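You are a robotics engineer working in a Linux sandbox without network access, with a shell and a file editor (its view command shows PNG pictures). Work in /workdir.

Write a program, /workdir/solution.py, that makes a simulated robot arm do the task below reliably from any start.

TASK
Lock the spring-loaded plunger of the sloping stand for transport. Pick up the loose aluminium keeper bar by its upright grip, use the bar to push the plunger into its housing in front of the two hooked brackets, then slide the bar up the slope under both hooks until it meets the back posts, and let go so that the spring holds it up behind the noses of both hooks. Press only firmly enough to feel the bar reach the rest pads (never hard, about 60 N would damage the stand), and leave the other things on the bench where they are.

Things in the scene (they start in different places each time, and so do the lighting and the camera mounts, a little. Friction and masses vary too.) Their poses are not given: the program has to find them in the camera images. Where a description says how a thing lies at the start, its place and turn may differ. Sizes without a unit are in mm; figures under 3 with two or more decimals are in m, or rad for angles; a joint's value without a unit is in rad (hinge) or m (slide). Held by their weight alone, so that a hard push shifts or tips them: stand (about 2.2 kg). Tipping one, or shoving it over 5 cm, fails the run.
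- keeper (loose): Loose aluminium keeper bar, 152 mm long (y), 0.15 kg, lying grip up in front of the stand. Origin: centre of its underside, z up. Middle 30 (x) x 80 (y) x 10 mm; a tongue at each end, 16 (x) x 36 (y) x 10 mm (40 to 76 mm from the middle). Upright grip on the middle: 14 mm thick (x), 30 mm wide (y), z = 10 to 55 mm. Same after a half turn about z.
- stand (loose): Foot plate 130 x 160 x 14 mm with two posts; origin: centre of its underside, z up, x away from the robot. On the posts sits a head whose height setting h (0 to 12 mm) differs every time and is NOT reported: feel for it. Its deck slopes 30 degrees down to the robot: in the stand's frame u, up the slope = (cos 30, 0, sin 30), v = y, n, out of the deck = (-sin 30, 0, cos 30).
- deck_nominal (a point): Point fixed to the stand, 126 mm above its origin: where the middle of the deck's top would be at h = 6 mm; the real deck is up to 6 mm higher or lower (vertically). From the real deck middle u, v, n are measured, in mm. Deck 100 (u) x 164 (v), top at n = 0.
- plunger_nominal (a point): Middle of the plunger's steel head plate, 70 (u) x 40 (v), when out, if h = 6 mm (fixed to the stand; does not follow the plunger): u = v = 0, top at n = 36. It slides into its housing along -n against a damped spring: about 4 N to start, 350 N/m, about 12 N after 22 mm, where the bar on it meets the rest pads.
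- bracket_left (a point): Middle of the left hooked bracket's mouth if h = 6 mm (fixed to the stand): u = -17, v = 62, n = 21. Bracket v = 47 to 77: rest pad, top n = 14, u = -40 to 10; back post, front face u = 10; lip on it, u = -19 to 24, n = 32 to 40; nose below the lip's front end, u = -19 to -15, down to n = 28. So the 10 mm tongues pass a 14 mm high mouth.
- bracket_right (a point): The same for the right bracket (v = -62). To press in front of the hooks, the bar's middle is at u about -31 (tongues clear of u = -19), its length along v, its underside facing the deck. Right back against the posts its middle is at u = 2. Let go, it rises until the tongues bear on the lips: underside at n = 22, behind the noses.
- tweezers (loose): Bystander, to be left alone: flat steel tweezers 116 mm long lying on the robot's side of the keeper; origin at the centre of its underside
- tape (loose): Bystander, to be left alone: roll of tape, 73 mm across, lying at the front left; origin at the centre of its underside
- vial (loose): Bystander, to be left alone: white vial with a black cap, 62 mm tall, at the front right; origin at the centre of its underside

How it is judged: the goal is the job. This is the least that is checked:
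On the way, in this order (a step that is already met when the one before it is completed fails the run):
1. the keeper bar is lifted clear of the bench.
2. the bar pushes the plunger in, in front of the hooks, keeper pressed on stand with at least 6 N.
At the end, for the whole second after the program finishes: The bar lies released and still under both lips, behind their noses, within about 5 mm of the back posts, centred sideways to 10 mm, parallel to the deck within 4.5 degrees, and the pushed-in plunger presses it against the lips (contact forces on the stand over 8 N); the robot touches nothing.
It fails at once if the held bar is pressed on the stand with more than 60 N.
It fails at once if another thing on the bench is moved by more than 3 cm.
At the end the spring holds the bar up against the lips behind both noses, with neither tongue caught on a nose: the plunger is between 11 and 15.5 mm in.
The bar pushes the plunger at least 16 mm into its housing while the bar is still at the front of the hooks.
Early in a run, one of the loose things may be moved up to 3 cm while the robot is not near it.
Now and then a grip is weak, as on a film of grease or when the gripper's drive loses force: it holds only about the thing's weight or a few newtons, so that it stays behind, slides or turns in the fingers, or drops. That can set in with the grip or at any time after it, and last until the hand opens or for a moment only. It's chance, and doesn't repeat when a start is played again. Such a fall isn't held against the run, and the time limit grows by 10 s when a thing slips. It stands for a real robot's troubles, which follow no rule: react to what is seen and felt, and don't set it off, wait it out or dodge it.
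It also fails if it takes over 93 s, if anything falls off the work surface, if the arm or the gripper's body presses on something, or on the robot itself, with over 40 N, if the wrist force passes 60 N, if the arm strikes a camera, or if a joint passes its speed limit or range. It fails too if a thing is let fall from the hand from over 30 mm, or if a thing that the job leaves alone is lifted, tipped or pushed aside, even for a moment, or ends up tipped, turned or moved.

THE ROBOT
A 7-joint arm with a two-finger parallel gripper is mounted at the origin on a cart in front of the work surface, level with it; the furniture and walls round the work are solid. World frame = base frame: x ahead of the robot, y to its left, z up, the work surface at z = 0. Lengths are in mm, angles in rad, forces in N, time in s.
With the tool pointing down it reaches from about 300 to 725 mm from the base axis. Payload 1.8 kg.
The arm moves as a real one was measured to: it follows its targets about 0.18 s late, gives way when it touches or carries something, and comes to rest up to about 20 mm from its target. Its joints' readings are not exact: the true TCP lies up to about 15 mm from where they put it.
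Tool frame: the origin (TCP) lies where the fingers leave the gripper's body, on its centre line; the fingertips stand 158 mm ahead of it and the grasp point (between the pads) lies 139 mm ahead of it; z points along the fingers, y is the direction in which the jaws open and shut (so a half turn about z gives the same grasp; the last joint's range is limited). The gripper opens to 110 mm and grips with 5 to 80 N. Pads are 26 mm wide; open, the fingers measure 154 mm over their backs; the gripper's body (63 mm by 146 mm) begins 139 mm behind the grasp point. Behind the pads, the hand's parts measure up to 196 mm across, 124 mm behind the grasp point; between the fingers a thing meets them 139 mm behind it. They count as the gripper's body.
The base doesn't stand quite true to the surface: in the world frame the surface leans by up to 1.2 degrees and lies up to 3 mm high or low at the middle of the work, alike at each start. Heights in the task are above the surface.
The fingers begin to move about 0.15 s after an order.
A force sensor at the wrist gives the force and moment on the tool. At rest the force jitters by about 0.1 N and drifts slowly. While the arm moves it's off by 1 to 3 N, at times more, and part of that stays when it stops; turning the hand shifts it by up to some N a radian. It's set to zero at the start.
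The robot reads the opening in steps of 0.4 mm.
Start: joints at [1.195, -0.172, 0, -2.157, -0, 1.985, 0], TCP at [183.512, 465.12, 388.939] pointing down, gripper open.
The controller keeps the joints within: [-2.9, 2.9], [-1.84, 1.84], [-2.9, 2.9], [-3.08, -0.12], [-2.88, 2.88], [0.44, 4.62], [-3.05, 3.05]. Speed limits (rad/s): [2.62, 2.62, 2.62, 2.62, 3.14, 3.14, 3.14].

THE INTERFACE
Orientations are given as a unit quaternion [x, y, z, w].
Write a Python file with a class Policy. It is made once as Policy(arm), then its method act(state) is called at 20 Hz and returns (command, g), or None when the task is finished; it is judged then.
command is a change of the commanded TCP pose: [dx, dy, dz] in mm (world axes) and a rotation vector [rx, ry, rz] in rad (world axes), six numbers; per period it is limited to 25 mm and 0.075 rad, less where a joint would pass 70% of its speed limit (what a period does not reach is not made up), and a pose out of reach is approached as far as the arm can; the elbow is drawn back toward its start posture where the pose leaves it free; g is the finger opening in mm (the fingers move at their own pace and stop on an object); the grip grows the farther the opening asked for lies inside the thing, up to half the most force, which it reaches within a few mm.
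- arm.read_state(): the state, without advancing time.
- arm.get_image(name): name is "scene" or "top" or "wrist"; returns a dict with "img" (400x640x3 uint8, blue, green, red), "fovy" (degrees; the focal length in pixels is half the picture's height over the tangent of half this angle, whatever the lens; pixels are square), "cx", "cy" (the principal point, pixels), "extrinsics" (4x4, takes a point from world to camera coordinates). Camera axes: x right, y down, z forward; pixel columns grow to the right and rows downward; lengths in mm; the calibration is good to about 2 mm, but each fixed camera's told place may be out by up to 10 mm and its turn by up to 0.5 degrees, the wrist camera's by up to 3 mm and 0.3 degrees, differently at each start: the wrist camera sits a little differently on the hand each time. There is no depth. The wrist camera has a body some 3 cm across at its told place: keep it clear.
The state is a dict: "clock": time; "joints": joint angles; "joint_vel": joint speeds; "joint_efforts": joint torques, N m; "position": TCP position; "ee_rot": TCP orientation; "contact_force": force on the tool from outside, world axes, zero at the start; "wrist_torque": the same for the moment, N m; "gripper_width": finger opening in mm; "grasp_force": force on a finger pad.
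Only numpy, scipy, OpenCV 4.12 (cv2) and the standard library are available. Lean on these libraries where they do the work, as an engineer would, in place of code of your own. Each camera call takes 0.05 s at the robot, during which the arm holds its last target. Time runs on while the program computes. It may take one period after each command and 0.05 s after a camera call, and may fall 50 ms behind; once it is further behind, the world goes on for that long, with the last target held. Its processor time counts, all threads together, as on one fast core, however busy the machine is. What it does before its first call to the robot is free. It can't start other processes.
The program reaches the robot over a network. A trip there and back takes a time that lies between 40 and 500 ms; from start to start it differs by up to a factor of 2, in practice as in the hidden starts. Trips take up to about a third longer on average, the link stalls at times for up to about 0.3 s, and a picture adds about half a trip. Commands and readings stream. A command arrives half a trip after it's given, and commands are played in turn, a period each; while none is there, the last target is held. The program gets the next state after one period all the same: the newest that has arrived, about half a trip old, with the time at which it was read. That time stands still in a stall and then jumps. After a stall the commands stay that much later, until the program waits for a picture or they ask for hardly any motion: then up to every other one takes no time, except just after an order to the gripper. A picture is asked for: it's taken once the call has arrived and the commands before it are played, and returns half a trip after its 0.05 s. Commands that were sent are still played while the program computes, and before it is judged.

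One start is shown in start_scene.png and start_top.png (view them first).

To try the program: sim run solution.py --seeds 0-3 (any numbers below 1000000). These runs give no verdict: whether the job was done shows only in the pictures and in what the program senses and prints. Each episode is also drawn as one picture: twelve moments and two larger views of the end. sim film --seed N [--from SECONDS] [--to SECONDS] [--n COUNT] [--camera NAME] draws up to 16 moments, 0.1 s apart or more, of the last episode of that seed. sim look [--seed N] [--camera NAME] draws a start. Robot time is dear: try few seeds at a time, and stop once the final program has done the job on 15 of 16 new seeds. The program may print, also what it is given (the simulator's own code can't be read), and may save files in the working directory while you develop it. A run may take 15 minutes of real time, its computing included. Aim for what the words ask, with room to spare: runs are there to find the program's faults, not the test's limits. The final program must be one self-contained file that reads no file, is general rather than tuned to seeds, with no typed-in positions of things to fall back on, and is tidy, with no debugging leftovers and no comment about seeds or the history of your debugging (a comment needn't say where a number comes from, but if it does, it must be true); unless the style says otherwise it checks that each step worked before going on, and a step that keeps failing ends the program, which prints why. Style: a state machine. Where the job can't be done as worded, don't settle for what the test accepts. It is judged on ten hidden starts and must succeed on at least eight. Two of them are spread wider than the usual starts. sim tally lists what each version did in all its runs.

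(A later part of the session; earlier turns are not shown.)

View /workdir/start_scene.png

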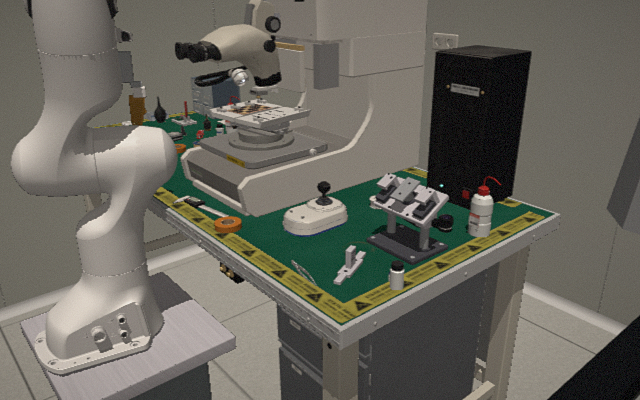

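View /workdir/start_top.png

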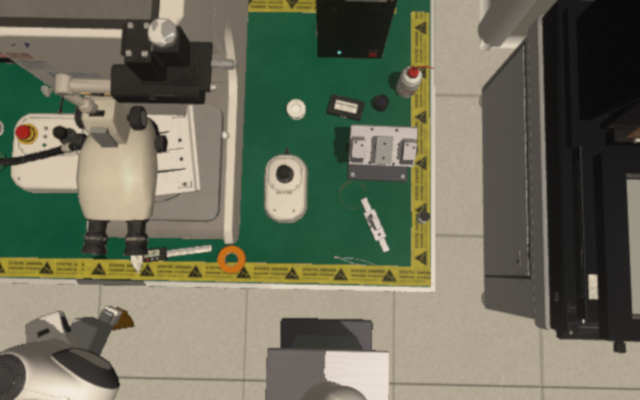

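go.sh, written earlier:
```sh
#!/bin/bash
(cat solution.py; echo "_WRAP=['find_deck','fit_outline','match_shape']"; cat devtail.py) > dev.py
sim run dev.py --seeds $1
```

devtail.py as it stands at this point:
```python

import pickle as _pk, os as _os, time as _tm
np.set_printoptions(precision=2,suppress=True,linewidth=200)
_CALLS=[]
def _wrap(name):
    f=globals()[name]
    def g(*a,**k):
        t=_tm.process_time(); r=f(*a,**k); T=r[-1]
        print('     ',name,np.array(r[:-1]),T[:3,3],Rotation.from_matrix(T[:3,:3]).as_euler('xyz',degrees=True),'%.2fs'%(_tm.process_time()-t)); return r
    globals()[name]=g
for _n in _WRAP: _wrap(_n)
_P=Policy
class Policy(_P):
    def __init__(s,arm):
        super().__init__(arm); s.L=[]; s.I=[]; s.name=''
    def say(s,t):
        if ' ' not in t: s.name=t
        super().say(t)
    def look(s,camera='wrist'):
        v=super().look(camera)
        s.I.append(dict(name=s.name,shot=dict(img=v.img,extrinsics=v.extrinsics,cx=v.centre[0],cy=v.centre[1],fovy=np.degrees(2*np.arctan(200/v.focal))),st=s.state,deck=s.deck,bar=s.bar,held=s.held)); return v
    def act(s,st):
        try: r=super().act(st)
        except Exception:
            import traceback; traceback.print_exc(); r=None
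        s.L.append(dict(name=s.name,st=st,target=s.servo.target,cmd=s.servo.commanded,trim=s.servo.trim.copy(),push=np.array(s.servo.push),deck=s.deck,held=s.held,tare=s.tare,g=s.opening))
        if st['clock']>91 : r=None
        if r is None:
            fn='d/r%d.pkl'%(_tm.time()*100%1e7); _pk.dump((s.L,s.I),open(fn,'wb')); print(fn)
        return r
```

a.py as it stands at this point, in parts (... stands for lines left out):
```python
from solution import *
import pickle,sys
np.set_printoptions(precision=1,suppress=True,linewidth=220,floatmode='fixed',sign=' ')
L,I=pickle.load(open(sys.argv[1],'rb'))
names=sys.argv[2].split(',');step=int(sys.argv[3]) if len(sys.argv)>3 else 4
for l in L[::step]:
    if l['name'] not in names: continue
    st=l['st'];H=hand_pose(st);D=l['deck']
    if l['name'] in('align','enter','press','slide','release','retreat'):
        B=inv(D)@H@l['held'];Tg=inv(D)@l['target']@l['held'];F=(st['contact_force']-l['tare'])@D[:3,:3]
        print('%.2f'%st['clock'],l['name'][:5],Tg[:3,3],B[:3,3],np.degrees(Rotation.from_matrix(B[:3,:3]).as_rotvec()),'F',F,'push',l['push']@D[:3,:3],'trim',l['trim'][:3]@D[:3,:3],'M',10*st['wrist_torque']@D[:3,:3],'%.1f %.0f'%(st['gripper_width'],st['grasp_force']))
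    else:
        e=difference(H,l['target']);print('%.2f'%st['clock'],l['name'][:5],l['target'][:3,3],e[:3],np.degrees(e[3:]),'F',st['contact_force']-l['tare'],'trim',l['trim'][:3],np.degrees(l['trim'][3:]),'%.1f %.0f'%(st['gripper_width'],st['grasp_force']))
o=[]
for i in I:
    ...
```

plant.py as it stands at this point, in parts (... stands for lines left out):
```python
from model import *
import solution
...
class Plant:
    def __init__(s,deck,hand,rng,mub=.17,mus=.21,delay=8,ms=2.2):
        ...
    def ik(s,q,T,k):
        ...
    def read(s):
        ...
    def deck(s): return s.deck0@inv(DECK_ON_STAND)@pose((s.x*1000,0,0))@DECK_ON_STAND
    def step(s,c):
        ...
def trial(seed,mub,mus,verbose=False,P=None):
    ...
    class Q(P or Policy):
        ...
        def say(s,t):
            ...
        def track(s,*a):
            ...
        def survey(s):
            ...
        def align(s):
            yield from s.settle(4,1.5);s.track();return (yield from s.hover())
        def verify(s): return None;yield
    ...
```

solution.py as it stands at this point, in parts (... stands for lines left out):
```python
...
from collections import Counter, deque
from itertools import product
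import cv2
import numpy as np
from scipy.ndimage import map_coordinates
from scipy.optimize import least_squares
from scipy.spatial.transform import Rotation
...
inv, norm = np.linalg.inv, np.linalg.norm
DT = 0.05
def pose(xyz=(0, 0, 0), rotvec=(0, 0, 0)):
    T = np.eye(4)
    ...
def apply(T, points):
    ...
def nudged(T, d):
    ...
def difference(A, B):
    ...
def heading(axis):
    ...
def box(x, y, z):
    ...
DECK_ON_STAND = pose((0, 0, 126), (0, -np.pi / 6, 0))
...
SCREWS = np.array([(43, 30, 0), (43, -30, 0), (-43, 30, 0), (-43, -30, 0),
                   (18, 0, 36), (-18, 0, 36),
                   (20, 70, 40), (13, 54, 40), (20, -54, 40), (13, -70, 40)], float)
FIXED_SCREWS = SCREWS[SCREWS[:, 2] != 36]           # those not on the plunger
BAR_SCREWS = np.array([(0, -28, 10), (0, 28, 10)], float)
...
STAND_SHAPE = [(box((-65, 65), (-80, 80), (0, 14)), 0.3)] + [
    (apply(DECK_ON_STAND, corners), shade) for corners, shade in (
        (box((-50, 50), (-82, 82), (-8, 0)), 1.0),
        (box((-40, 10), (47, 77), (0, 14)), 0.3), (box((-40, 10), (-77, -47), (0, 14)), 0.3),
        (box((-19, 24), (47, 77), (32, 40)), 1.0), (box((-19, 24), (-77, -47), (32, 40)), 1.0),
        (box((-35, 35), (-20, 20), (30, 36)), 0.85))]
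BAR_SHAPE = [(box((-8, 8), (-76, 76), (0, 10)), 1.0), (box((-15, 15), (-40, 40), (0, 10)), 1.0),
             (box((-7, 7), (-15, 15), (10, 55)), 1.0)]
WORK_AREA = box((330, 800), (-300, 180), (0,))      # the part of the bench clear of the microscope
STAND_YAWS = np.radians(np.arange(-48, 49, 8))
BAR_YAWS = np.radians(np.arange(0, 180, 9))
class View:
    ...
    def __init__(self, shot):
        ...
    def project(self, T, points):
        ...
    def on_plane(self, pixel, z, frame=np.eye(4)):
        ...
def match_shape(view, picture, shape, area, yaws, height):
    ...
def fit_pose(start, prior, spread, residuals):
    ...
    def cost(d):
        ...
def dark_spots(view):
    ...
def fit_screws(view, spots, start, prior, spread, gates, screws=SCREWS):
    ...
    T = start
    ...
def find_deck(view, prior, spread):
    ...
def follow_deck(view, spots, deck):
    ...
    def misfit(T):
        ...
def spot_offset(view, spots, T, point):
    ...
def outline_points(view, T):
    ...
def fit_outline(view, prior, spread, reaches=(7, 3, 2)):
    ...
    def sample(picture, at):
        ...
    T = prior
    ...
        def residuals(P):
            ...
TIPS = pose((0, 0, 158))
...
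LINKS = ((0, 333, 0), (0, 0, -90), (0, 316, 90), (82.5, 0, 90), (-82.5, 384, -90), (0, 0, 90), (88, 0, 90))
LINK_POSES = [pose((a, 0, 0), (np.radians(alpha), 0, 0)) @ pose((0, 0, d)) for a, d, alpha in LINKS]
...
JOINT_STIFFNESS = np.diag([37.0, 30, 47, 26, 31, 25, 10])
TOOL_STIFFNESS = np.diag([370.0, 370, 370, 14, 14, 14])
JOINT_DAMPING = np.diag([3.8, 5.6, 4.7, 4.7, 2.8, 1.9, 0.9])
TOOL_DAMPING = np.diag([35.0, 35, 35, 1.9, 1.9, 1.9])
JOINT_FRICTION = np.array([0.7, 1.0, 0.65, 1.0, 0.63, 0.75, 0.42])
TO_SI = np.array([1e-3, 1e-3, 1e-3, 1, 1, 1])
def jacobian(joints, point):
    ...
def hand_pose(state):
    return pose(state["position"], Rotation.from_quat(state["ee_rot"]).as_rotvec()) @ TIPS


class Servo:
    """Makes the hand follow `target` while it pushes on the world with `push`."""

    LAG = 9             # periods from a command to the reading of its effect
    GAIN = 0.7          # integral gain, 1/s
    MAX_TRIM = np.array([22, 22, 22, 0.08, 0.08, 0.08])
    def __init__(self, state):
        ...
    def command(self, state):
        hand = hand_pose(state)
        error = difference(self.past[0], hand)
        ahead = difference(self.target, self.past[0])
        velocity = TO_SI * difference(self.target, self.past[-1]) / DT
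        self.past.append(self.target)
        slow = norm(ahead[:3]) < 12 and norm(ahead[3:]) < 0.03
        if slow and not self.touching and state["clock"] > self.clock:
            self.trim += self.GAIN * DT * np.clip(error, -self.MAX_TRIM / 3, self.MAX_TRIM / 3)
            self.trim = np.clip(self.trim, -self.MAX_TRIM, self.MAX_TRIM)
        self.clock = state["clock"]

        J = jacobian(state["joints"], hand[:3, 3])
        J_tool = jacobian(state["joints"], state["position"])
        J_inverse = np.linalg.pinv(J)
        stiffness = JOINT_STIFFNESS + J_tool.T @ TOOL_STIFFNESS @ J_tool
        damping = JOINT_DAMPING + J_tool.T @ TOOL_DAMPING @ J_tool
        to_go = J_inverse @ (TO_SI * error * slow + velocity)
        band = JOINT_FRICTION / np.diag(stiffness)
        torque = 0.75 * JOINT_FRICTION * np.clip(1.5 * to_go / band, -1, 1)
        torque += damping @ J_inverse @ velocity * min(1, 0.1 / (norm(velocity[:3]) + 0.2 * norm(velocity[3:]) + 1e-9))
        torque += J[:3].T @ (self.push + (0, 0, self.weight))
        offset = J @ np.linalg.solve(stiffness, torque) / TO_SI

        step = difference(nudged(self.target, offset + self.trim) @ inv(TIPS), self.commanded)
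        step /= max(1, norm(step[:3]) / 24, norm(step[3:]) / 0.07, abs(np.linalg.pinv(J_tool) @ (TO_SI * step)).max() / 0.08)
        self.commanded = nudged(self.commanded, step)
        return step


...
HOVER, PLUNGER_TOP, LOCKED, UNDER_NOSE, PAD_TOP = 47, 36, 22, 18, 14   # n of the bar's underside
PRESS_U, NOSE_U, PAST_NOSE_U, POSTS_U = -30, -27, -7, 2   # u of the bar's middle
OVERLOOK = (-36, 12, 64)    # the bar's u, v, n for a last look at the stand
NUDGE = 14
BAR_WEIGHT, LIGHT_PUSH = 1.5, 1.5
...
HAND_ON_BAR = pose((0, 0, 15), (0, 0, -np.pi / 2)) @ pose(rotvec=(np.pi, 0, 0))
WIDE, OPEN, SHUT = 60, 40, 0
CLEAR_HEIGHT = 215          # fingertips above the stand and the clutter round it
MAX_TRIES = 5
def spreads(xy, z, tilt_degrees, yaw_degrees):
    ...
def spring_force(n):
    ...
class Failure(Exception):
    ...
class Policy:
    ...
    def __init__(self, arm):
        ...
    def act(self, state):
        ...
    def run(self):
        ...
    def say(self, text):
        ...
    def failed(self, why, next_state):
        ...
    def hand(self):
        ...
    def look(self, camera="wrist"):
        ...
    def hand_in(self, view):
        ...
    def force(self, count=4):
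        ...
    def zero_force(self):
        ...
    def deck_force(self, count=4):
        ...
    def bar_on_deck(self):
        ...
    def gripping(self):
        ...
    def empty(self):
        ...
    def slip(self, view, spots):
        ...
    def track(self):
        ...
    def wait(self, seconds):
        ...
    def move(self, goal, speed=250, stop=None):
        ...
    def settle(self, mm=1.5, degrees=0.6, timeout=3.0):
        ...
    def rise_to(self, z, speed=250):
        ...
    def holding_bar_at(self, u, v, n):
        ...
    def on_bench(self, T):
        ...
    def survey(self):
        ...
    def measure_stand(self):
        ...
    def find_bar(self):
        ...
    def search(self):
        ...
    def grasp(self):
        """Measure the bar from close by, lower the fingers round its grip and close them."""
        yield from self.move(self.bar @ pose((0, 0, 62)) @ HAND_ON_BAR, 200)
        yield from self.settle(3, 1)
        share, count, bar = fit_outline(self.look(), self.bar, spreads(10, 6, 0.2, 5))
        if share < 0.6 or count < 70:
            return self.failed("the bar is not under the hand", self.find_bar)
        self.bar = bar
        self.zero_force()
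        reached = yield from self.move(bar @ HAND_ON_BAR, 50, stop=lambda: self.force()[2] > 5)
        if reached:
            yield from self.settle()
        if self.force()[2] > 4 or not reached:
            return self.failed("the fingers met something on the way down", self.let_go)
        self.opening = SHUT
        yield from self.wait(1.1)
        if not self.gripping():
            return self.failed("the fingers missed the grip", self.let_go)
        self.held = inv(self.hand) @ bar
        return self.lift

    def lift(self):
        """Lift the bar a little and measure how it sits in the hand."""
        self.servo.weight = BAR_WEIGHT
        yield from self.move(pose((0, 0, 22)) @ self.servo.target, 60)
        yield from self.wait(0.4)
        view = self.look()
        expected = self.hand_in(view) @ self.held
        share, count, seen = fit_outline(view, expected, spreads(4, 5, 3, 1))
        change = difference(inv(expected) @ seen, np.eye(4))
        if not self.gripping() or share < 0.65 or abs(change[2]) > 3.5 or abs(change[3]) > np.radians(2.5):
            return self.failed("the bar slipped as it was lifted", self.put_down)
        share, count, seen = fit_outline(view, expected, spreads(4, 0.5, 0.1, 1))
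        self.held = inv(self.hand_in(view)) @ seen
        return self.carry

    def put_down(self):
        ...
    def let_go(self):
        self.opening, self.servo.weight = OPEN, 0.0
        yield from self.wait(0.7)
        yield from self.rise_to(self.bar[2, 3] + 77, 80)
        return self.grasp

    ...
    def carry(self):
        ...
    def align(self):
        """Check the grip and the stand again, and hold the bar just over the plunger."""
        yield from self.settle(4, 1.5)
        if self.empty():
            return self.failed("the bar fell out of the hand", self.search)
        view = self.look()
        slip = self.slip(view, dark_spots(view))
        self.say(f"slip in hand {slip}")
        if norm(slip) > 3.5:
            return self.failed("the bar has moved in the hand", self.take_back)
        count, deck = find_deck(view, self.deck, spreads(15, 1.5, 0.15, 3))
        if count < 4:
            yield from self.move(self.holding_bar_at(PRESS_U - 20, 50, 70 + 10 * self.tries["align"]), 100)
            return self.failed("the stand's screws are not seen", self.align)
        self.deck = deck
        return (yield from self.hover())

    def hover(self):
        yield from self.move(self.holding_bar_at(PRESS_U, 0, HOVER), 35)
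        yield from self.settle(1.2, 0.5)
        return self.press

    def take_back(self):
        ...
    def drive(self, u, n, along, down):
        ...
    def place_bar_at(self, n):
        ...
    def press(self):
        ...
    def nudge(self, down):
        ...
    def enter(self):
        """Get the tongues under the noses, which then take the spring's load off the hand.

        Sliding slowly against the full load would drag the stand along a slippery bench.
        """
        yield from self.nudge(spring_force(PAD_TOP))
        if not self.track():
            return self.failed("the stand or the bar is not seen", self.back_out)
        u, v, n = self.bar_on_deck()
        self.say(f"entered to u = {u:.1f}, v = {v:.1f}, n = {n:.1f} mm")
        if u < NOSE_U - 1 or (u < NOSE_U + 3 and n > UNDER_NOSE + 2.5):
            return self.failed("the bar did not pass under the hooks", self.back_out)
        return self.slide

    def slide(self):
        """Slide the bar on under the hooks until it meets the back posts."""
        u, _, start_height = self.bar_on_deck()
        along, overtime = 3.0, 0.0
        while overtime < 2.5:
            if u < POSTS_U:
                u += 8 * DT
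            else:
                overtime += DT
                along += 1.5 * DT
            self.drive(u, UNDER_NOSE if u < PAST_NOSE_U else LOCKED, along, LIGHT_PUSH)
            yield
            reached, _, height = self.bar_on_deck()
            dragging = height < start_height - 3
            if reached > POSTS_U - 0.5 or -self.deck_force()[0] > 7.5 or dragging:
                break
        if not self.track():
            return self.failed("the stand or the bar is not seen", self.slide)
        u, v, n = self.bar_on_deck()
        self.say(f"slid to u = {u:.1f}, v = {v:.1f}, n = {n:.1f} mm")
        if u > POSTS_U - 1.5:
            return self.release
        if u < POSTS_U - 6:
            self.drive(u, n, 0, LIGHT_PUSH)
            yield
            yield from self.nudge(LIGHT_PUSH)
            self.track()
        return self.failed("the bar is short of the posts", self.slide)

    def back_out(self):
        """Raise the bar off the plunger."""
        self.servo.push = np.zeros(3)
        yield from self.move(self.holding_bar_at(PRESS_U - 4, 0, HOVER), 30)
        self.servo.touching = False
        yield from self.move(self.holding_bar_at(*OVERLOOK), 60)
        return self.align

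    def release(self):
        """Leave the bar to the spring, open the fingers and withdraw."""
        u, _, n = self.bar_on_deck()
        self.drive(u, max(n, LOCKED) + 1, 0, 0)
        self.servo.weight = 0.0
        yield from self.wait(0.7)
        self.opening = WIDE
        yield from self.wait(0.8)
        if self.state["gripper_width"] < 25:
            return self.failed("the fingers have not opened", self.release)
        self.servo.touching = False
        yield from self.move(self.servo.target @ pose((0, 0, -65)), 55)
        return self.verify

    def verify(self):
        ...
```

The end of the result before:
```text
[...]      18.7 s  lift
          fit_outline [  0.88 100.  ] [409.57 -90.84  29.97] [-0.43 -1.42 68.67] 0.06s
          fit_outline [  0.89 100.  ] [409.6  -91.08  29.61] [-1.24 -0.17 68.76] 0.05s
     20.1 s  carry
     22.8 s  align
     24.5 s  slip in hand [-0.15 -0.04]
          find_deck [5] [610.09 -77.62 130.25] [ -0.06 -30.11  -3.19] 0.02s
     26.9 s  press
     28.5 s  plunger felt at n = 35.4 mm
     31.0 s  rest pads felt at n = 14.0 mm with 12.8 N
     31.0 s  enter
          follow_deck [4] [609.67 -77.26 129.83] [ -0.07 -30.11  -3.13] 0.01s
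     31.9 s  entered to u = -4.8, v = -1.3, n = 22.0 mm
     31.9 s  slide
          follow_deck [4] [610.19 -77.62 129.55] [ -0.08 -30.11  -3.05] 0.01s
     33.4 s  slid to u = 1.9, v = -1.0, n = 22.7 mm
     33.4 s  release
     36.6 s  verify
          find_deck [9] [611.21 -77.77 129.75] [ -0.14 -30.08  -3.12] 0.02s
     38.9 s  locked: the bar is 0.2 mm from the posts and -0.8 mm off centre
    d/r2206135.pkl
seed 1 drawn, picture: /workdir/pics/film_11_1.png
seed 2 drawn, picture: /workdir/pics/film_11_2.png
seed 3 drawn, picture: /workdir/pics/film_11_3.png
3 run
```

```bash
cd /workdir; python3 a.py d/r2206023.pkl grasp,lift,carry 5 | cut -c1-150; python3 a.py d/r2205619.pkl enter,slide,release 2 | cut -c1-130 | head -44
```

```text
9.88 grasp [ 470.4    6.6  227.2] [ 4.0 -0.2  2.9] [ 0.2 -0.7 -0.5] F [-4.3  0.3  0.2] trim [-0.4  0.7  3.9] [ 0.4 -0.3  0.1] 40.1 0
10.12 grasp [478.9  -1.5 199.9] [-4.5  8.0 30.1] [ 0.1 -0.7 -0.4] F [-4.4  0.3  0.1] trim [-0.8  0.8  3.9] [ 0.4 -0.2  0.1] 40.1 0
10.38 grasp [492.3 -14.3 156.7] [-18.7  19.3  70.9] [ 0.0 -0.5 -0.1] F [-4.3  0.3  1.1] trim [-0.8  0.8  3.9] [ 0.4 -0.2  0.1] 40.1 0
10.63 grasp [505.7 -27.2 113.5] [-25.4  22.8  85.9] [ 0.0 -0.4  0.1] F [-4.1 -0.2 -0.6] trim [-0.8  0.8  3.9] [ 0.4 -0.2  0.1] 40.1 0
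10.88 grasp [514.2 -35.3  86.3] [-22.3  20.8  73.7] [ 0.2 -0.3  0.2] F [-4.7  0.2  0.5] trim [-0.8  0.8  3.9] [ 0.4 -0.2  0.1] 40.1 0
11.12 grasp [515.1 -36.1  83.4] [-10.8   8.9  32.9] [ 0.3 -0.2  0.2] F [-3.7 -0.2  0.2] trim [-0.8  0.8  3.9] [ 0.4 -0.2  0.1] 40.1 0
11.38 grasp [515.1 -36.1  83.4] [-3.7 -2.0 -5.0] [ 0.2  0.1  0.1] F [-3.9 -0.1 -0.9] trim [-0.3  0.9  4.0] [ 0.3 -0.2  0.1] 40.1 0
11.62 grasp [515.1 -36.1  83.4] [-1.3 -1.4 -6.3] [ 0.2 -0.0  0.2] F [-4.4 -0.2 -0.1] trim [ 0.2  1.3  5.3] [ 0.3 -0.3  0.1] 40.1 0
11.87 grasp [515.1 -36.1  83.4] [ 4.1  2.3 -1.9] [ 0.2 -0.6  0.6] F [-4.4 -0.1  0.1] trim [-0.2  1.2  5.8] [ 0.3 -0.2  0.0] 40.1 0
12.13 grasp [515.1 -36.1  83.4] [ 4.3  3.6  0.7] [ 0.2 -0.6  0.6] F [-4.2  0.0 -0.2] trim [-1.0  0.5  5.9] [ 0.2 -0.1 -0.1] 40.1 0
12.38 grasp [515.1 -36.1  83.4] [ 4.0  1.2  1.7] [ 0.3 -0.6  0.3] F [-4.4 -0.2 -0.1] trim [-1.7  0.1  5.6] [ 0.2  0.0 -0.2] 40.1 0
12.63 grasp [515.1 -36.1  83.4] [ 3.2 -0.7  1.7] [ 0.3 -0.6  0.1] F [-4.4  0.3  0.5] trim [-2.3  0.2  5.3] [ 0.1  0.1 -0.2] 40.1 0
13.39 grasp [515.1 -36.1  82.9] [ 2.4  2.2  1.9] [ 0.1 -0.4  0.2] F [ 0.1 -0.1 -0.3] trim [-2.8  0.1  5.0] [ 0.1  0.2 -0.2] 40.1 0
13.65 grasp [515.0 -36.0  78.0] [ 2.5  1.8  6.7] [ 0.1 -0.4  0.2] F [ 0.3 -0.0 -0.2] trim [-3.2 -0.3  4.8] [ 0.1  0.3 -0.3] 40.1 0
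13.91 grasp [514.8 -35.7  69.1] [ 1.8 -0.3 15.0] [ 0.1 -0.3 -0.1] F [ 0.3 -0.2 -0.5] trim [-3.5 -0.5  4.6] [ 0.0  0.3 -0.3] 40.1 0
14.16 grasp [514.5 -35.4  57.8] [-2.1 -1.7 21.9] [ 0.1  0.2 -0.3] F [ 0.3  0.2  0.4] trim [-3.5 -0.5  4.6] [ 0.0  0.3 -0.3] 40.1 0
14.38 grasp [514.2 -35.0  45.5] [-2.8 -1.3 25.4] [ 0.1  0.3 -0.3] F [-0.1 -0.1  0.1] trim [-3.5 -0.5  4.6] [ 0.0  0.3 -0.3] 40.1 0
14.64 grasp [513.9 -34.6  33.8] [-3.0 -1.1 24.1] [-0.0  0.4 -0.2] F [ 0.2  0.2  0.1] trim [-3.5 -0.5  4.6] [ 0.0  0.3 -0.3] 40.1 0
14.89 grasp [513.7 -34.3  24.3] [-3.1 -1.4 20.9] [-0.1  0.4 -0.2] F [ 0.4 -0.3 -0.2] trim [-3.5 -0.5  4.6] [ 0.0  0.3 -0.3] 40.1 0
15.15 grasp [513.6 -34.2  18.5] [-3.4 -1.4 14.7] [-0.1  0.4 -0.2] F [ 0.0 -0.6 -0.4] trim [-3.5 -0.5  4.6] [ 0.0  0.3 -0.3] 40.1 0
15.39 grasp [513.6 -34.1  17.4] [-3.6 -1.4  6.9] [-0.2  0.4 -0.2] F [ 0.5 -0.2 -0.2] trim [-2.9 -0.3  4.3] [ 0.1  0.3 -0.3] 40.1 0
15.65 grasp [513.6 -34.1  17.4] [-3.7 -1.3  1.6] [-0.2  0.4 -0.2] F [-0.0 -0.2 -0.8] trim [-2.4 -0.2  4.1] [ 0.1  0.2 -0.2] 40.1 0
15.90 grasp [513.6 -34.1  17.4] [-3.8 -1.1  0.9] [-0.1  0.5 -0.2] F [ 0.0 -0.0 -0.5] trim [-1.7  0.0  4.0] [ 0.1  0.1 -0.2] 40.1 0
16.15 grasp [513.6 -34.1  17.4] [-3.6 -0.9  1.0] [-0.1  0.4 -0.2] F [-0.1 -0.1 -0.4] trim [-1.1  0.2  3.8] [ 0.1  0.1 -0.2] 40.1 0
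16.39 grasp [513.6 -34.1  17.4] [-3.1 -0.7  1.1] [-0.1  0.3 -0.2] F [-0.1 -0.1 -0.4] trim [-0.5  0.3  3.6] [ 0.2 -0.0 -0.1] 40.1 0
16.65 grasp [513.6 -34.1  17.4] [-2.5 -0.6  1.2] [-0.1  0.2 -0.2] F [-0.1 -0.0 -0.3] trim [-0.0  0.5  3.4] [ 0.2 -0.1 -0.1] 40.1 0
16.88 grasp [513.6 -34.1  17.4] [-2.1 -0.4  1.3] [-0.1  0.2 -0.1] F [-0.1 -0.2 -0.3] trim [ 0.4  0.5  3.2] [ 0.2 -0.1 -0.1] 40.1 0
17.14 grasp [513.6 -34.1  17.4] [-2.2 -0.3  1.2] [-0.1  0.2 -0.1] F [-0.1 -0.1 -0.3] trim [ 0.8  0.6  3.0] [ 0.2 -0.1 -0.1] 40.1 0
17.39 grasp [513.6 -34.1  17.4] [-2.3 -0.2  1.0] [-0.0  0.2 -0.1] F [-0.0 -0.2 -0.4] trim [ 1.1  0.6  2.8] [ 0.2 -0.2 -0.0] 40.1 0
17.65 grasp [513.6 -34.1  17.4] [-2.4 -0.1  0.8] [-0.0  0.2 -0.1] F [-0.1 -0.1 -0.4] trim [ 1.6  0.6  2.6] [ 0.2 -0.2 -0.0] 40.1 0
17.91 grasp [513.6 -34.1  17.4] [-2.1  0.0  0.6] [-0.0  0.2 -0.1] F [ 0.1  0.1 -0.3] trim [ 1.9  0.7  2.5] [ 0.2 -0.2  0.0] 40.1 0
18.16 grasp [513.6 -34.1  17.4] [-1.8  0.1  0.4] [-0.0  0.2 -0.1] F [ 0.0 -0.0 -0.3] trim [ 2.3  0.6  2.4] [ 0.2 -0.3  0.0] 40.1 0
18.40 grasp [513.6 -34.1  17.4] [-1.5  0.1  0.4] [ 0.0  0.2 -0.1] F [ 0.1 -0.1 -0.2] trim [ 2.6  0.6  2.4] [ 0.2 -0.3  0.1] 40.1 0
18.64 grasp [513.6 -34.1  17.4] [-1.5  0.2  0.4] [ 0.0  0.2 -0.1] F [ 0.0 -0.2 -0.2] trim [ 2.8  0.6  2.3] [ 0.2 -0.3  0.1] 40.1 0
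18.89 grasp [513.6 -34.1  17.4] [-1.4  0.2  0.5] [ 0.0  0.1 -0.1] F [-0.0 -0.2 -0.2] trim [ 3.1  0.6  2.2] [ 0.2 -0.4  0.1] 40.1 0
19.15 grasp [513.6 -34.1  17.4] [-1.2  0.2  0.5] [ 0.0  0.1 -0.1] F [ 0.0 -0.4 -0.4] trim [ 3.3  0.5  2.1] [ 0.2 -0.4  0.1] 40.1 0
19.40 grasp [513.6 -34.1  17.4] [-1.1  0.3  0.6] [ 0.0  0.1 -0.1] F [ 0.2 -0.4 -0.3] trim [ 3.5  0.5  2.0] [ 0.2 -0.4  0.1] 20.0 0
19.66 grasp [513.6 -34.1  17.4] [-0.9  0.2  0.6] [ 0.0  0.1 -0.1] F [ 0.0 -0.5 -0.2] trim [ 3.6  0.4  1.9] [ 0.2 -0.4  0.2] 12.1 40
19.89 grasp [513.6 -34.1  17.4] [-0.9  0.2  0.6] [ 0.0  0.1 -0.1] F [ 0.1 -0.5 -0.3] trim [ 3.8  0.4  1.8] [ 0.2 -0.4  0.2] 12.1 40
20.16 lift [513.6 -34.1  26.9] [-0.9  0.2 -8.9] [ 0.0  0.1 -0.1] F [ 0.0 -0.5 -0.2] trim [ 4.0  0.4  1.7] [ 0.2 -0.4  0.2] 12.1 40
20.40 lift [513.6 -34.1  38.9] [ -0.7   0.2 -20.8] [ 0.0  0.0 -0.1] F [-0.2 -0.5 -2.6] trim [ 4.0  0.4  1.7] [ 0.2 -0.4  0.2] 12.1 40
20.65 lift [513.6 -34.1  39.4] [  5.7   0.2 -15.1] [ 0.0 -0.6 -0.1] F [ 0.2 -0.3 -2.7] trim [ 3.8  0.4  1.9] [ 0.2 -0.4  0.2] 12.1 40
20.88 carry [513.6 -34.1  40.8] [ 8.1  0.3 -3.3] [ 0.0 -0.8 -0.1] F [-0.3 -0.8 -1.9] trim [ 2.5  0.3  2.6] [ 0.2 -0.3  0.2] 12.1 40
21.68 carry [513.6 -34.1  78.5] [  6.7   0.1 -39.8] [ 0.0 -0.8 -0.1] F [ 0.2  0.0 -2.1] trim [ 2.1  0.3  2.6] [ 0.2 -0.2  0.2] 12.1 40
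21.93 carry [513.6 -34.1 139.4] [  5.9   0.2 -99.7] [ 0.1 -0.6 -0.1] F [-0.4 -0.4 -3.6] trim [ 2.1  0.3  2.6] [ 0.2 -0.2  0.2] 12.1 40
22.18 carry [513.6 -34.1 184.8] [   5.8    1.1 -115.4] [ 0.2 -0.0 -0.1] F [ 0.2  0.7 -4.1] trim [ 2.1  0.3  2.6] [ 0.2 -0.2  0.2] 12.1 40
22.43 carry [514.0 -36.2 189.8] [  7.4   3.9 -54.6] [-0.1  0.3  1.4] F [ 1.1 -0.4 -1.7] trim [ 2.1  0.3  2.6] [ 0.2 -0.2  0.2] 12.1 40
22.68 carry [516.3 -47.6 188.7] [  4.6  15.6   2.4] [-2.2  1.8  9.1] F [ 0.7 -0.7 -0.1] trim [ 2.1  0.3  2.6] [ 0.2 -0.2  0.2] 12.1 40
22.93 carry [520.1 -66.3 186.9] [-1.0 29.5  9.9] [-5.3  5.0 19.7] F [ 0.4  0.9 -1.3] trim [ 2.1  0.3  2.6] [ 0.2 -0.2  0.2] 12.1 40
23.18 carry [524.7 -89.0 184.7] [-3.2 40.0  2.1] [-7.5  7.9 28.1] F [ 0.8  0.4 -2.8] trim [ 2.1  0.3  2.6] [ 0.2 -0.2  0.2] 12.1 40
23.43 carry [ 529.6 -112.6  182.4] [-1.9 44.3  2.1] [-8.7  9.0 32.0] F [-0.7  1.5 -2.7] trim [ 2.1  0.3  2.6] [ 0.2 -0.2  0.2] 12.1 40
23.68 carry [ 533.9 -134.0  180.3] [-1.8 43.0  2.6] [-8.9  9.0 32.1] F [-1.7  0.9 -2.6] trim [ 2.1  0.3  2.6] [ 0.2 -0.2  0.2] 12.1 40
23.93 carry [ 537.2 -150.2  178.8] [-1.3 35.3  1.4] [-7.7  7.7 27.1] F [-1.8  1.8 -3.4] trim [ 2.1  0.3  2.6] [ 0.2 -0.2  0.2] 12.1 40
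24.18 carry [ 538.8 -157.8  178.0] [-0.1 21.0 -0.7] [-5.0  5.0 17.0] F [-2.3  3.3 -2.9] trim [ 2.1  0.3  2.6] [ 0.2 -0.2  0.2] 12.1 40
31.52 enter [-23.0   0.0  11.5] [-29.7   0.7  13.2] [-0.0 -0.0  0.0] F [-0.4  0.5 11.8] push [  9.0   0.0 -15.7] trim [ 5.4  1.6  
31.62 enter [-16.0   0.0  13.7] [-29.5   0.7  13.1] [-0.0 -0.0  0.0] F [-0.4  0.5 12.0] push [ 1.7  0.0 -8.3] trim [ 5.4  1.6  3.6
31.73 enter [-16.0   0.0  18.0] [-29.4   0.7  13.0] [-0.0 -0.0  0.0] F [-0.3  0.6 12.3] push [-0.0  0.0 -1.5] trim [ 5.4  1.6  3.6
31.82 enter [-16.0   0.0  18.0] [-29.2   0.7  12.9] [-0.0 -0.0  0.0] F [-0.2  0.6 12.2] push [-0.0  0.0 -1.5] trim [ 5.4  1.6  3.6
31.93 enter [-16.0   0.0  18.0] [-28.8   0.7  12.8] [ 0.0 -0.1  0.0] F [-2.3  0.5 11.5] push [-0.0  0.0 -1.5] trim [ 5.4  1.6  3.6
32.48 slide [-8.4  0.0 18.0] [-9.2 -1.1 18.2] [-0.3 -1.0  0.3] F [ 1.5  0.6 -0.8] push [ 3.0  0.0 -1.5] trim [ 5.4  1.6  3.6] M [ 
32.62 slide [-7.6  0.0 18.0] [-9.2 -1.1 18.2] [-0.3 -1.0  0.3] F [ 1.4  0.5 -0.9] push [ 3.0  0.0 -1.5] trim [ 5.4  1.6  3.6] M [ 
32.72 slide [-6.8  0.0 22.0] [-9.2 -1.1 18.2] [-0.3 -1.0  0.3] F [ 1.5  0.6 -1.0] push [ 3.0  0.0 -1.5] trim [ 5.4  1.6  3.6] M [ 
32.83 slide [-6.0  0.0 22.0] [-9.2 -1.1 18.2] [-0.3 -1.0  0.3] F [ 1.4  0.5 -1.1] push [ 3.0  0.0 -1.5] trim [ 5.4  1.6  3.6] M [-
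32.90 slide [-5.2  0.0 22.0] [-8.5 -0.9 18.2] [-0.3 -0.9  0.4] F [-3.6 -0.4  2.5] push [ 3.0  0.0 -1.5] trim [ 5.4  1.6  3.6] M [-
33.02 slide [-4.4  0.0 22.0] [-3.7 -0.6 19.3] [-0.2 -0.9  0.3] F [-1.7  1.0  7.0] push [ 3.0  0.0 -1.5] trim [ 5.4  1.6  3.6] M [ 
33.12 relea [ 2.0 -0.0 23.2] [ 2.2 -1.0 22.2] [-0.2 -1.3  0.2] F [ 0.4 -0.9 -6.3] push [ 0.0  0.0  0.0] trim [ 5.4  1.6  3.6] M [-
33.72 relea [ 2.0 -0.0 23.2] [ 2.0 -1.0 22.2] [-0.2 -0.9  0.2] F [-2.0 -0.6  0.9] push [ 0.0  0.0  0.0] trim [ 5.4  1.6  3.6] M [-
33.80 relea [ 2.0 -0.0 23.2] [ 2.0 -1.0 22.2] [-0.2 -0.9  0.2] F [-1.9 -0.7  0.9] push [ 0.0  0.0  0.0] trim [ 5.4  1.6  3.6] M [-
33.91 relea [ 2.0 -0.0 23.2] [ 2.0 -1.0 22.2] [-0.2 -0.9  0.2] F [-2.0 -0.8  0.8] push [ 0.0  0.0  0.0] trim [ 5.4  1.6  3.6] M [-
34.01 relea [ 2.0 -0.0 23.2] [ 1.9 -1.0 22.2] [-0.2 -0.7  0.3] F [-2.7 -1.5  1.7] push [ 0.0  0.0  0.0] trim [ 5.4  1.6  3.6] M [-
34.11 relea [ 2.0 -0.0 23.2] [ 1.6 -1.0 22.2] [-0.1 -0.3  0.2] F [ 1.3 -0.3 -2.8] push [ 0.0  0.0  0.0] trim [ 5.4  1.6  3.6] M [-
34.21 relea [ 2.0 -0.0 23.2] [ 1.6 -1.0 22.2] [-0.1 -0.3  0.2] F [ 1.6 -0.0 -3.7] push [ 0.0  0.0  0.0] trim [ 5.4  1.6  3.6] M [-
34.28 relea [ 2.0 -0.0 23.2] [ 1.6 -1.0 22.2] [-0.1 -0.3  0.2] F [ 1.5  0.0 -3.6] push [ 0.0  0.0  0.0] trim [ 5.4  1.6  3.6] M [-
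34.39 relea [ 2.0 -0.0 23.2] [ 1.6 -1.0 22.2] [-0.1 -0.3  0.2] F [ 1.5 -0.0 -3.8] push [ 0.0  0.0  0.0] trim [ 5.4  1.6  3.6] M [-
34.47 relea [ 2.0 -0.0 23.2] [ 1.6 -1.0 22.2] [-0.1 -0.3  0.2] F [ 1.5 -0.0 -3.8] push [ 0.0  0.0  0.0] trim [ 5.4  1.6  3.6] M [-
34.61 relea [ 2.0 -0.0 23.2] [ 1.7 -1.0 22.2] [-0.1 -0.3  0.2] F [ 0.6  0.0 -2.3] push [ 0.0  0.0  0.0] trim [ 5.4  1.6  3.6] M [-
34.71 relea [ 2.0 -0.0 23.2] [ 1.7 -1.0 22.2] [-0.1 -0.3  0.2] F [ 0.7 -0.0 -2.3] push [ 0.0  0.0  0.0] trim [ 5.4  1.6  3.6] M [-
34.79 relea [ 2.0 -0.0 23.2] [ 1.7 -1.0 22.2] [-0.1 -0.3  0.2] F [ 0.5  0.2  0.6] push [ 0.0  0.0  0.0] trim [ 5.4  1.6  3.6] M [ 
34.91 relea [ 2.0 -0.0 23.2] [ 3.8 -1.3 23.0] [-0.1 -0.5  0.3] F [ 0.5  0.4  0.8] push [ 0.0  0.0  0.0] trim [ 5.4  1.6  3.6] M [-
35.01 relea [ 2.0 -0.0 23.2] [ 5.5 -1.5 23.6] [-0.1 -0.6  0.3] F [ 0.5  0.5  1.0] push [ 0.0  0.0  0.0] trim [ 5.4  1.6  3.6] M [-
35.10 relea [ 2.0 -0.0 23.3] [ 6.0 -1.6 23.8] [-0.1 -0.7  0.3] F [ 0.8  0.3  0.9] push [ 0.0  0.0  0.0] trim [ 5.2  1.6  3.5] M [-
35.21 relea [ 2.0 -0.0 24.5] [ 6.1 -1.6 23.9] [-0.1 -0.7  0.3] F [ 0.7  0.4  0.8] push [ 0.0  0.0  0.0] trim [ 5.0  1.7  3.5] M [-
35.28 relea [ 2.0 -0.0 26.8] [ 6.1 -1.6 23.9] [-0.1 -0.7  0.3] F [ 0.8  0.3  0.8] push [ 0.0  0.0  0.0] trim [ 4.7  1.8  3.4] M [-
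35.41 relea [ 2.0 -0.0 29.9] [ 6.1 -1.6 23.9] [-0.1 -0.7  0.3] F [ 0.7  0.4  0.8] push [ 0.0  0.0  0.0] trim [ 4.4  1.9  3.4] M [-
35.49 relea [ 2.0 -0.0 33.9] [ 6.1 -1.6 23.9] [-0.1 -0.7  0.3] F [ 0.8  0.4  0.8] push [ 0.0  0.0  0.0] trim [ 4.1  2.1  3.3] M [ 
35.60 relea [ 1.9 -0.0 38.4] [ 6.1 -1.6 23.9] [-0.1 -0.7  0.3] F [ 0.7  0.2  0.8] push [ 0.0  0.0  0.0] trim [ 4.1  2.1  3.3] M [-
35.71 relea [ 1.9 -0.1 43.4] [ 6.2 -1.6 24.0] [-0.2 -0.7  0.3] F [ 0.6  0.4  0.5] push [ 0.0  0.0  0.0] trim [ 4.1  2.1  3.3] M [-
35.81 relea [ 1.9 -0.1 48.8] [ 6.9 -1.6 25.0] [-0.2 -0.7  0.3] F [ 1.2  0.2  0.7] push [ 0.0  0.0  0.0] trim [ 4.1  2.1  3.3] M [-
35.91 relea [ 1.9 -0.1 54.3] [ 7.7 -1.1 27.3] [-0.2 -0.7  0.3] F [ 0.9  0.7  0.2] push [ 0.0  0.0  0.0] trim [ 4.1  2.1  3.3] M [-
36.01 relea [ 1.9 -0.1 59.8] [ 8.4 -0.8 31.0] [-0.1 -0.7  0.3] F [ 1.3  0.7  0.7] push [ 0.0  0.0  0.0] trim [ 4.1  2.1  3.3] M [-
36.09 relea [ 1.9 -0.1 65.3] [ 8.9 -0.8 35.1] [-0.1 -0.7  0.3] F [ 0.3  0.8  0.5] push [ 0.0  0.0  0.0] trim [ 4.1  2.1  3.3] M [-
36.21 relea [ 1.9 -0.1 70.5] [ 9.3 -1.0 41.6] [-0.1 -0.7  0.2] F [ 1.2  0.6  0.4] push [ 0.0  0.0  0.0] trim [ 4.1  2.1  3.3] M [-
36.30 relea [ 1.9 -0.2 75.3] [ 9.4 -1.0 47.1] [-0.0 -0.7  0.2] F [ 0.5  0.6  0.7] push [ 0.0  0.0  0.0] trim [ 4.1  2.1  3.3] M [-
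36.41 relea [ 1.9 -0.2 79.5] [ 9.5 -0.7 53.7] [-0.0 -0.7  0.3] F [ 0.3 -0.1  0.3] push [ 0.0  0.0  0.0] trim [ 4.1  2.1  3.3] M [-
36.51 relea [ 1.9 -0.2 83.1] [ 9.5 -0.5 59.6] [ 0.0 -0.7  0.3] F [ 0.6  0.4  1.0] push [ 0.0  0.0  0.0] trim [ 4.1  2.1  3.3] M [-
36.60 relea [ 1.9 -0.2 85.8] [ 9.5 -0.4 64.9] [ 0.0 -0.7  0.3] F [ 1.0  0.3  0.5] push [ 0.0  0.0  0.0] trim [ 4.1  2.1  3.3] M [-
36.71 relea [ 1.9 -0.2 87.6] [ 9.5 -0.4 70.8] [ 0.0 -0.7  0.3] F [ 1.1  0.5  0.8] push [ 0.0  0.0  0.0] trim [ 4.1  2.1  3.3] M [-
36.81 relea [ 1.9 -0.2 88.2] [ 9.4 -0.4 75.7] [ 0.0 -0.7  0.3] F [ 1.0  0.6  0.8] push [ 0.0  0.0  0.0] trim [ 3.9  2.1  3.4] M [-
```

```bash
cd /workdir; python3 - <<'E'
s=open('solution.py').read()
s=s.replace("np.clip(1.5 * to_go / band, -1, 1)","np.clip(self.BOOST * to_go / band, -1, 1)").replace("torque = 0.75 * JOINT","torque = 0.8 * JOINT")
s=s.replace("    MAX_TRIM =","    BOOST = np.array([1.5, 2.8, 1.5, 2.8, 1.5, 2.8, 1.5])   # how soon each joint's friction is made up for\n    MAX_TRIM =")
s=s.replace("        return (yield from self.hover())\n\n    def hover(self):\n",'        return self.hover\n\n    def hover(self):\n        """Hold the bar just over the plunger, in front of the hooks."""\n')
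s=s.replace("Check the grip and the stand again, and hold the bar just over the plunger.","Check the grip and measure the deck again.")
s=s.replace("yield from self.settle(1.2, 0.5)","yield from self.settle(1.5, 0.6)")
s=s.replace('''        if reached:
            yield from self.settle()
''','''        if reached:
            yield from self.settle(3, 1, 2.5)
''')
s=s.replace('''        self.opening = SHUT
''','''        self.opening, self.servo.touching = SHUT, True
''')
s=s.replace('''        yield from self.wait(0.4)
        view = self.look()
        expected''','''        self.servo.touching = False
        yield from self.wait(0.3)
        view = self.look()
        expected''')
s=s.replace('''        self.opening, self.servo.weight = OPEN, 0.0
        yield from self.wait(0.7)
''','''        self.opening, self.servo.weight = OPEN, 0.0
        yield from self.wait(0.7)
        self.servo.touching = False
''')
s=s.replace('''        if not self.track():
            return self.failed("the stand or the bar is not seen", self.back_out)
        u, v, n''','''        self.track()
        u, v, n''')
s=s.replace('''        yield from self.move(self.holding_bar_at(PRESS_U - 4, 0, HOVER), 30)
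''','''        if not (yield from self.move(self.holding_bar_at(PRESS_U - 4, 0, HOVER), 20, stop=lambda: self.deck_force()[2] < -5)):
            raise Failure("the bar is caught on the hooks")
''')
open('solution.py','w').write(s)
s=open('devtail.py').read()
s=s.replace("        if r is None:\n","        if r is None:\n            G=[(l['st']['grasp_force'],l['st']['clock'],l['st']['gripper_width']) for l in s.L if l['name'] in('lift','carry','align','hover','press','enter','slide')]\n            if G: print('min grasp',np.array(min(G)),'width',min(g[2] for g in G),max(g[2] for g in G))\n")
open('devtail.py','w').write(s)
E
sed -i "s/'align','enter'/'align','hover','enter'/" a.py; sed -i 's/return (yield from s.hover())/return s.hover/' plant.py; ./go.sh 10-17 > o.txt; grep -vE "s  (survey|measure_stand|find_bar|grasp|lift|carry|hover|press|enter|slide|release|verify)$|printed|drawn" o.txt
```

```text
seed 10: ran (35.53 s, 0.55 s of it while the program computed)
  peaks (forces smoothed over 0.04 s; joint_speed as a share of its limit): {'wrist_N': 12.68, 'joint_speed': 0.38}
          find_deck [10] [ 643.89 -121.59  125.54] [ -0.5  -30.09 -10.97] 0.03s
          fit_outline [  1. 112.] [435.17   4.62   7.57] [ -0.48  -0.09 -10.41] 0.05s
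          fit_outline [  0.99 154.  ] [433.41   8.03   2.13] [ -0.6   -0.17 -10.01] 0.06s
          fit_outline [ 0.96 99.  ] [439.15   9.44  28.78] [-2.44 -1.03 -9.66] 0.06s
          fit_outline [  0.98 102.  ] [439.12   9.5   27.46] [-0.6  -0.84 -9.74] 0.06s
     18.5 s  align
     20.4 s  slip in hand [-0.12  0.21]
          find_deck [5] [ 642.79 -120.54  125.37] [ -0.46 -30.1  -11.01] 0.04s
     24.3 s  plunger felt at n = 35.4 mm
     26.9 s  rest pads felt at n = 14.4 mm with 13.9 N
          follow_deck [4] [ 642.35 -120.69  125.01] [ -0.47 -30.1  -10.88] 0.01s
     27.8 s  entered to u = -4.3, v = -0.0, n = 22.5 mm
          follow_deck [4] [ 642.89 -121.14  124.78] [ -0.47 -30.1  -10.87] 0.01s
     29.0 s  slid to u = 2.1, v = -0.3, n = 23.1 mm
          find_deck [8] [ 644.16 -121.6   124.93] [ -0.55 -30.14 -10.95] 0.02s
     34.0 s  locked: the bar is 0.1 mm from the posts and -0.0 mm off centre
    min grasp [39.99 28.27 12.1 ] width 12.096 12.096
    d/r2216774.pkl
seed 11: ran (36.76 s, 0.56 s of it while the program computed)
  peaks (forces smoothed over 0.04 s; joint_speed as a share of its limit): {'wrist_N': 13.21, 'joint_speed': 0.42}
          find_deck [10] [572.81 -85.89 133.02] [ -0.3  -29.58   6.62] 0.02s
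          fit_outline [  0.98 113.  ] [ 420.82 -195.58    4.73] [-0.18  0.46 15.44] 0.05s
          fit_outline [  0.99 154.  ] [ 420.95 -192.05    0.44] [-0.26  0.41 15.89] 0.06s
          fit_outline [  0.95 104.  ] [ 423.7  -193.07   26.42] [-2.05  0.09 16.12] 0.08s
          fit_outline [  0.96 105.  ] [ 423.67 -193.01   25.28] [-0.6  -0.1  16.06] 0.07s
     18.9 s  align
     20.9 s  slip in hand [-0.07  0.  ]
          find_deck [5] [572.04 -86.6  132.5 ] [ -0.28 -29.58   6.54] 0.03s
     25.4 s  plunger felt at n = 33.5 mm
     28.0 s  rest pads felt at n = 14.3 mm with 12.9 N
          follow_deck [4] [572.23 -86.24 132.27] [ -0.29 -29.58   6.75] 0.01s
     29.0 s  entered to u = -4.4, v = -1.6, n = 22.8 mm
          follow_deck [4] [572.62 -86.48 132.16] [ -0.3  -29.58   6.73] 0.01s
     30.2 s  slid to u = 2.0, v = -1.2, n = 23.2 mm
          find_deck [9] [572.82 -86.6  132.33] [ -0.26 -29.42   6.62] 0.02s
     35.2 s  locked: the bar is 0.1 mm from the posts and -0.8 mm off centre
    min grasp [39.99 25.38 12.1 ] width 12.096 12.096
    d/r2217560.pkl
seed 12: ran (36.83 s, 0.53 s of it while the program computed)
  peaks (forces smoothed over 0.04 s; joint_speed as a share of its limit): {'wrist_N': 11.7, 'joint_speed': 0.34}
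          find_deck [10] [ 657.8  -114.46  125.24] [ -0.36 -30.    -2.49] 0.02s
          fit_outline [  1. 114.] [518.27 -50.88   8.73] [-0.16  0.28 58.59] 0.06s
          fit_outline [  0.99 157.  ] [517.32 -48.19   4.45] [-0.27  0.29 58.87] 0.06s
          fit_outline [  0.97 106.  ] [522.24 -47.35  28.93] [-1.91 -0.78 58.81] 0.07s
          fit_outline [  0.98 107.  ] [522.17 -47.44  28.43] [-0.85 -0.08 58.77] 0.07s
     20.7 s  align
     22.0 s  slip in hand [-0.01  0.06]
          find_deck [6] [ 656.63 -114.66  125.09] [ -0.32 -30.02  -2.41] 0.04s
     25.5 s  plunger felt at n = 35.4 mm
     27.9 s  rest pads felt at n = 13.7 mm with 12.7 N
          follow_deck [4] [ 656.31 -114.76  124.76] [ -0.33 -30.02  -2.43] 0.01s
     28.9 s  entered to u = -4.5, v = -0.7, n = 21.8 mm
          follow_deck [4] [ 656.81 -115.04  124.5 ] [ -0.34 -30.02  -2.32] 0.01s
     30.2 s  slid to u = 2.0, v = -0.5, n = 22.4 mm
          find_deck [9] [ 657.8  -115.01  124.71] [ -0.34 -29.93  -2.47] 0.02s
     35.4 s  locked: the bar is 0.0 mm from the posts and -0.2 mm off centre
    min grasp [40.   27.95 12.1 ] width 12.096 12.096
    d/r2217187.pkl
seed 13: ran (53.3 s, 0.58 s of it while the program computed)
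  peaks (forces smoothed over 0.04 s; joint_speed as a share of its limit): {'wrist_N': 13.8, 'joint_speed': 0.38}
          find_deck [9] [673.95 -71.41 134.4 ] [ -0.58 -29.74  12.06] 0.03s
          fit_outline [  1. 107.] [514.22 -74.12   6.23] [  0.51  -0.09 164.75] 0.05s
          fit_outline [  0.99 159.  ] [513.42 -70.52   3.19] [  0.43  -0.08 165.08] 0.06s
          fit_outline [  0.97 110.  ] [519.84 -70.57   4.69] [ -0.97   0.45 165.27] 0.06s
     20.6 s  the bar slipped as it was lifted
     20.6 s  put_down
     22.1 s  let_go
          fit_outline [  0.99 159.  ] [516.09 -70.45   3.33] [  0.37  -0.17 165.03] 0.06s
          fit_outline [  0.97 109.  ] [521.42 -69.92  28.81] [  0.04  -0.17 165.09] 0.06s
          fit_outline [  0.97 110.  ] [521.5  -69.92  28.91] [  0.22   0.47 165.11] 0.06s
     35.2 s  align
     37.7 s  slip in hand [-0.26  0.06]
          find_deck [5] [672.83 -72.63 132.89] [ -0.58 -29.71  12.1 ] 0.04s
     41.7 s  plunger felt at n = 34.2 mm
     44.1 s  rest pads felt at n = 14.7 mm with 13.5 N
          follow_deck [4] [672.22 -72.37 132.69] [ -0.58 -29.71  12.16] 0.01s
     45.1 s  entered to u = -7.6, v = -3.0, n = 19.3 mm
          follow_deck [4] [672.53 -72.47 132.52] [ -0.59 -29.7   12.22] 0.01s
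     46.3 s  slid to u = 1.9, v = -3.3, n = 23.4 mm
          find_deck [8] [673.16 -72.79 133.06] [ -0.61 -29.54  12.03] 0.02s
     51.8 s  locked: the bar is 0.4 mm from the posts and -2.9 mm off centre
    min grasp [ 2.89 20.01 13.61] width 12.096 13.986
    d/r2221254.pkl
seed 14: ran (40.45 s, 0.58 s of it while the program computed)
  peaks (forces smoothed over 0.04 s; joint_speed as a share of its limit): {'wrist_N': 12.72, 'joint_speed': 0.23}
          find_deck [10] [ 650.63 -158.38  129.63] [ -0.49 -29.63  10.14] 0.03s
          fit_outline [  0.92 101.  ] [566.75 -22.42   7.01] [ 0.21  0.24 85.44] 0.05s
          fit_outline [  0.94 149.  ] [565.1  -19.81   1.9 ] [ 0.14  0.24 85.7 ] 0.06s
          fit_outline [  0.95 106.  ] [570.45 -20.74  25.78] [-1.42 -0.   85.9 ] 0.08s
          fit_outline [  0.96 108.  ] [570.41 -20.8   25.22] [-0.51  0.3  85.86] 0.07s
     22.1 s  align
     24.1 s  slip in hand [-0.23  0.11]
          find_deck [6] [ 649.71 -158.96  128.49] [ -0.44 -29.65  10.18] 0.04s
     28.1 s  plunger felt at n = 35.0 mm
     30.5 s  rest pads felt at n = 14.3 mm with 13.1 N
          follow_deck [4] [ 648.43 -159.02  128.29] [ -0.45 -29.65  10.45] 0.01s
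     31.5 s  entered to u = -7.8, v = -3.1, n = 18.8 mm
          follow_deck [4] [ 648.44 -159.02  128.08] [ -0.46 -29.65  10.2 ] 0.01s
     33.5 s  slid to u = 2.0, v = -4.2, n = 22.9 mm
          find_deck [9] [ 649.26 -159.34  128.82] [ -0.59 -29.65  10.07] 0.02s
     38.9 s  locked: the bar is 0.0 mm from the posts and -3.9 mm off centre
    min grasp [39.95 32.13 12.47] width 12.096 12.474
    d/r2224621.pkl
seed 15: ran (35.07 s, 0.57 s of it while the program computed)
  peaks (forces smoothed over 0.04 s; joint_speed as a share of its limit): {'wrist_N': 11.79, 'joint_speed': 0.3}
          find_deck [10] [ 648.63 -180.49  128.72] [ -0.27 -29.9   -0.16] 0.02s
          fit_outline [  0.99 112.  ] [ 468.57 -169.59    8.54] [-0.11  0.03 49.54] 0.05s
          fit_outline [  1. 156.] [ 468.23 -167.21    4.97] [-0.24 -0.1  49.93] 0.07s
          fit_outline [  0.97 102.  ] [ 473.62 -165.27   29.95] [-1.75 -0.89 49.73] 0.08s
          fit_outline [  0.97 101.  ] [ 473.57 -165.33   29.34] [-0.72 -0.44 49.68] 0.07s
     18.9 s  align
     20.3 s  slip in hand [-0.13  0.07]
          find_deck [5] [ 647.32 -181.43  128.11] [ -0.29 -29.89  -0.09] 0.03s
     23.6 s  plunger felt at n = 35.7 mm
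     26.5 s  rest pads felt at n = 13.8 mm with 12.6 N
          follow_deck [4] [ 648.53 -181.62  128.04] [ -0.3  -29.88   0.16] 0.01s
     27.4 s  entered to u = -5.8, v = -1.9, n = 22.2 mm
          follow_deck [4] [ 648.69 -181.84  127.9 ] [ -0.31 -29.88   0.16] 0.01s
     28.7 s  slid to u = 2.0, v = -1.2, n = 22.5 mm
          find_deck [8] [ 649.56 -181.81  128.1 ] [ -0.3  -29.77   0.02] 0.02s
     33.6 s  locked: the bar is 0.1 mm from the posts and -1.0 mm off centre
    min grasp [39.99 27.87 12.1 ] width 12.096 12.096
    d/r2225654.pkl
seed 16: ran (39.13 s, 0.49 s of it while the program computed)
  peaks (forces smoothed over 0.04 s; joint_speed as a share of its limit): {'wrist_N': 11.09, 'joint_speed': 0.31}
          find_deck [10] [ 682.52 -173.05  126.01] [ -0.51 -29.54   8.26] 0.02s
          fit_outline [  1. 112.] [525.95 -36.03   6.33] [  0.53   0.41 117.42] 0.07s
          fit_outline [  0.98 156.  ] [525.64 -31.22   2.92] [  0.45   0.41 117.69] 0.06s
          fit_outline [  0.96 109.  ] [530.62 -29.92  28.61] [ -1.18   0.77 117.66] 0.06s
          fit_outline [  0.96 108.  ] [530.54 -29.98  27.71] [ -0.13   0.66 117.6 ] 0.06s
     21.7 s  align
     22.7 s  slip in hand [-0.19 -0.01]
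          find_deck [6] [ 681.64 -173.42  125.25] [ -0.49 -29.54   8.34] 0.03s
     27.6 s  plunger felt at n = 34.8 mm
     30.1 s  rest pads felt at n = 14.0 mm with 12.6 N
          follow_deck [4] [ 682.62 -173.14  125.21] [ -0.49 -29.53   8.34] 0.01s
     31.0 s  entered to u = -9.5, v = -3.8, n = 18.5 mm
          follow_deck [4] [ 682.8  -173.04  125.05] [ -0.5  -29.53   8.28] 0.01s
     32.2 s  slid to u = 1.7, v = -6.0, n = 22.6 mm
          find_deck [9] [ 683.44 -173.34  125.53] [ -0.53 -29.39   8.15] 0.02s
     37.7 s  locked: the bar is 0.5 mm from the posts and -5.7 mm off centre
    min grasp [40.   30.48 12.1 ] width 12.096 12.096
    d/r2225395.pkl
seed 17: ran (40.12 s, 0.59 s of it while the program computed)
  peaks (forces smoothed over 0.04 s; joint_speed as a share of its limit): {'wrist_N': 11.07, 'joint_speed': 0.38}
          find_deck [10] [634.72 -81.4  133.25] [ -0.28 -29.8    1.15] 0.03s
          fit_outline [  1. 109.] [493.56 -30.09   9.44] [  0.24  -0.32 152.43] 0.04s
          fit_outline [  0.98 156.  ] [492.48 -26.54   5.2 ] [  0.16  -0.32 152.7 ] 0.06s
          fit_outline [  0.95 105.  ] [496.07 -24.47  29.83] [ -0.94  -0.67 152.79] 0.06s
          fit_outline [  0.96 106.  ] [496.17 -24.55  29.61] [ -0.29   0.16 152.78] 0.06s
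     23.4 s  align
     24.3 s  slip in hand [-0.17  0.05]
          find_deck [6] [634.37 -82.05 132.6 ] [ -0.23 -29.8    1.15] 0.04s
     28.5 s  plunger felt at n = 36.3 mm
     31.5 s  rest pads felt at n = 13.2 mm with 11.9 N
          follow_deck [4] [635.62 -81.25 132.4 ] [ -0.24 -29.8    1.27] 0.01s
     32.3 s  entered to u = -8.1, v = -0.9, n = 18.3 mm
          follow_deck [4] [635.39 -81.3  132.28] [ -0.25 -29.8    1.26] 0.02s
     33.8 s  slid to u = 2.1, v = -0.3, n = 22.3 mm
          find_deck [8] [635.65 -81.42 132.68] [ -0.31 -29.68   1.07] 0.02s
     38.7 s  locked: the bar is 0.1 mm from the posts and -0.1 mm off centre
    min grasp [39.97 32.85 12.1 ] width 12.096 12.096
    d/r2229004.pkl
8 run
```

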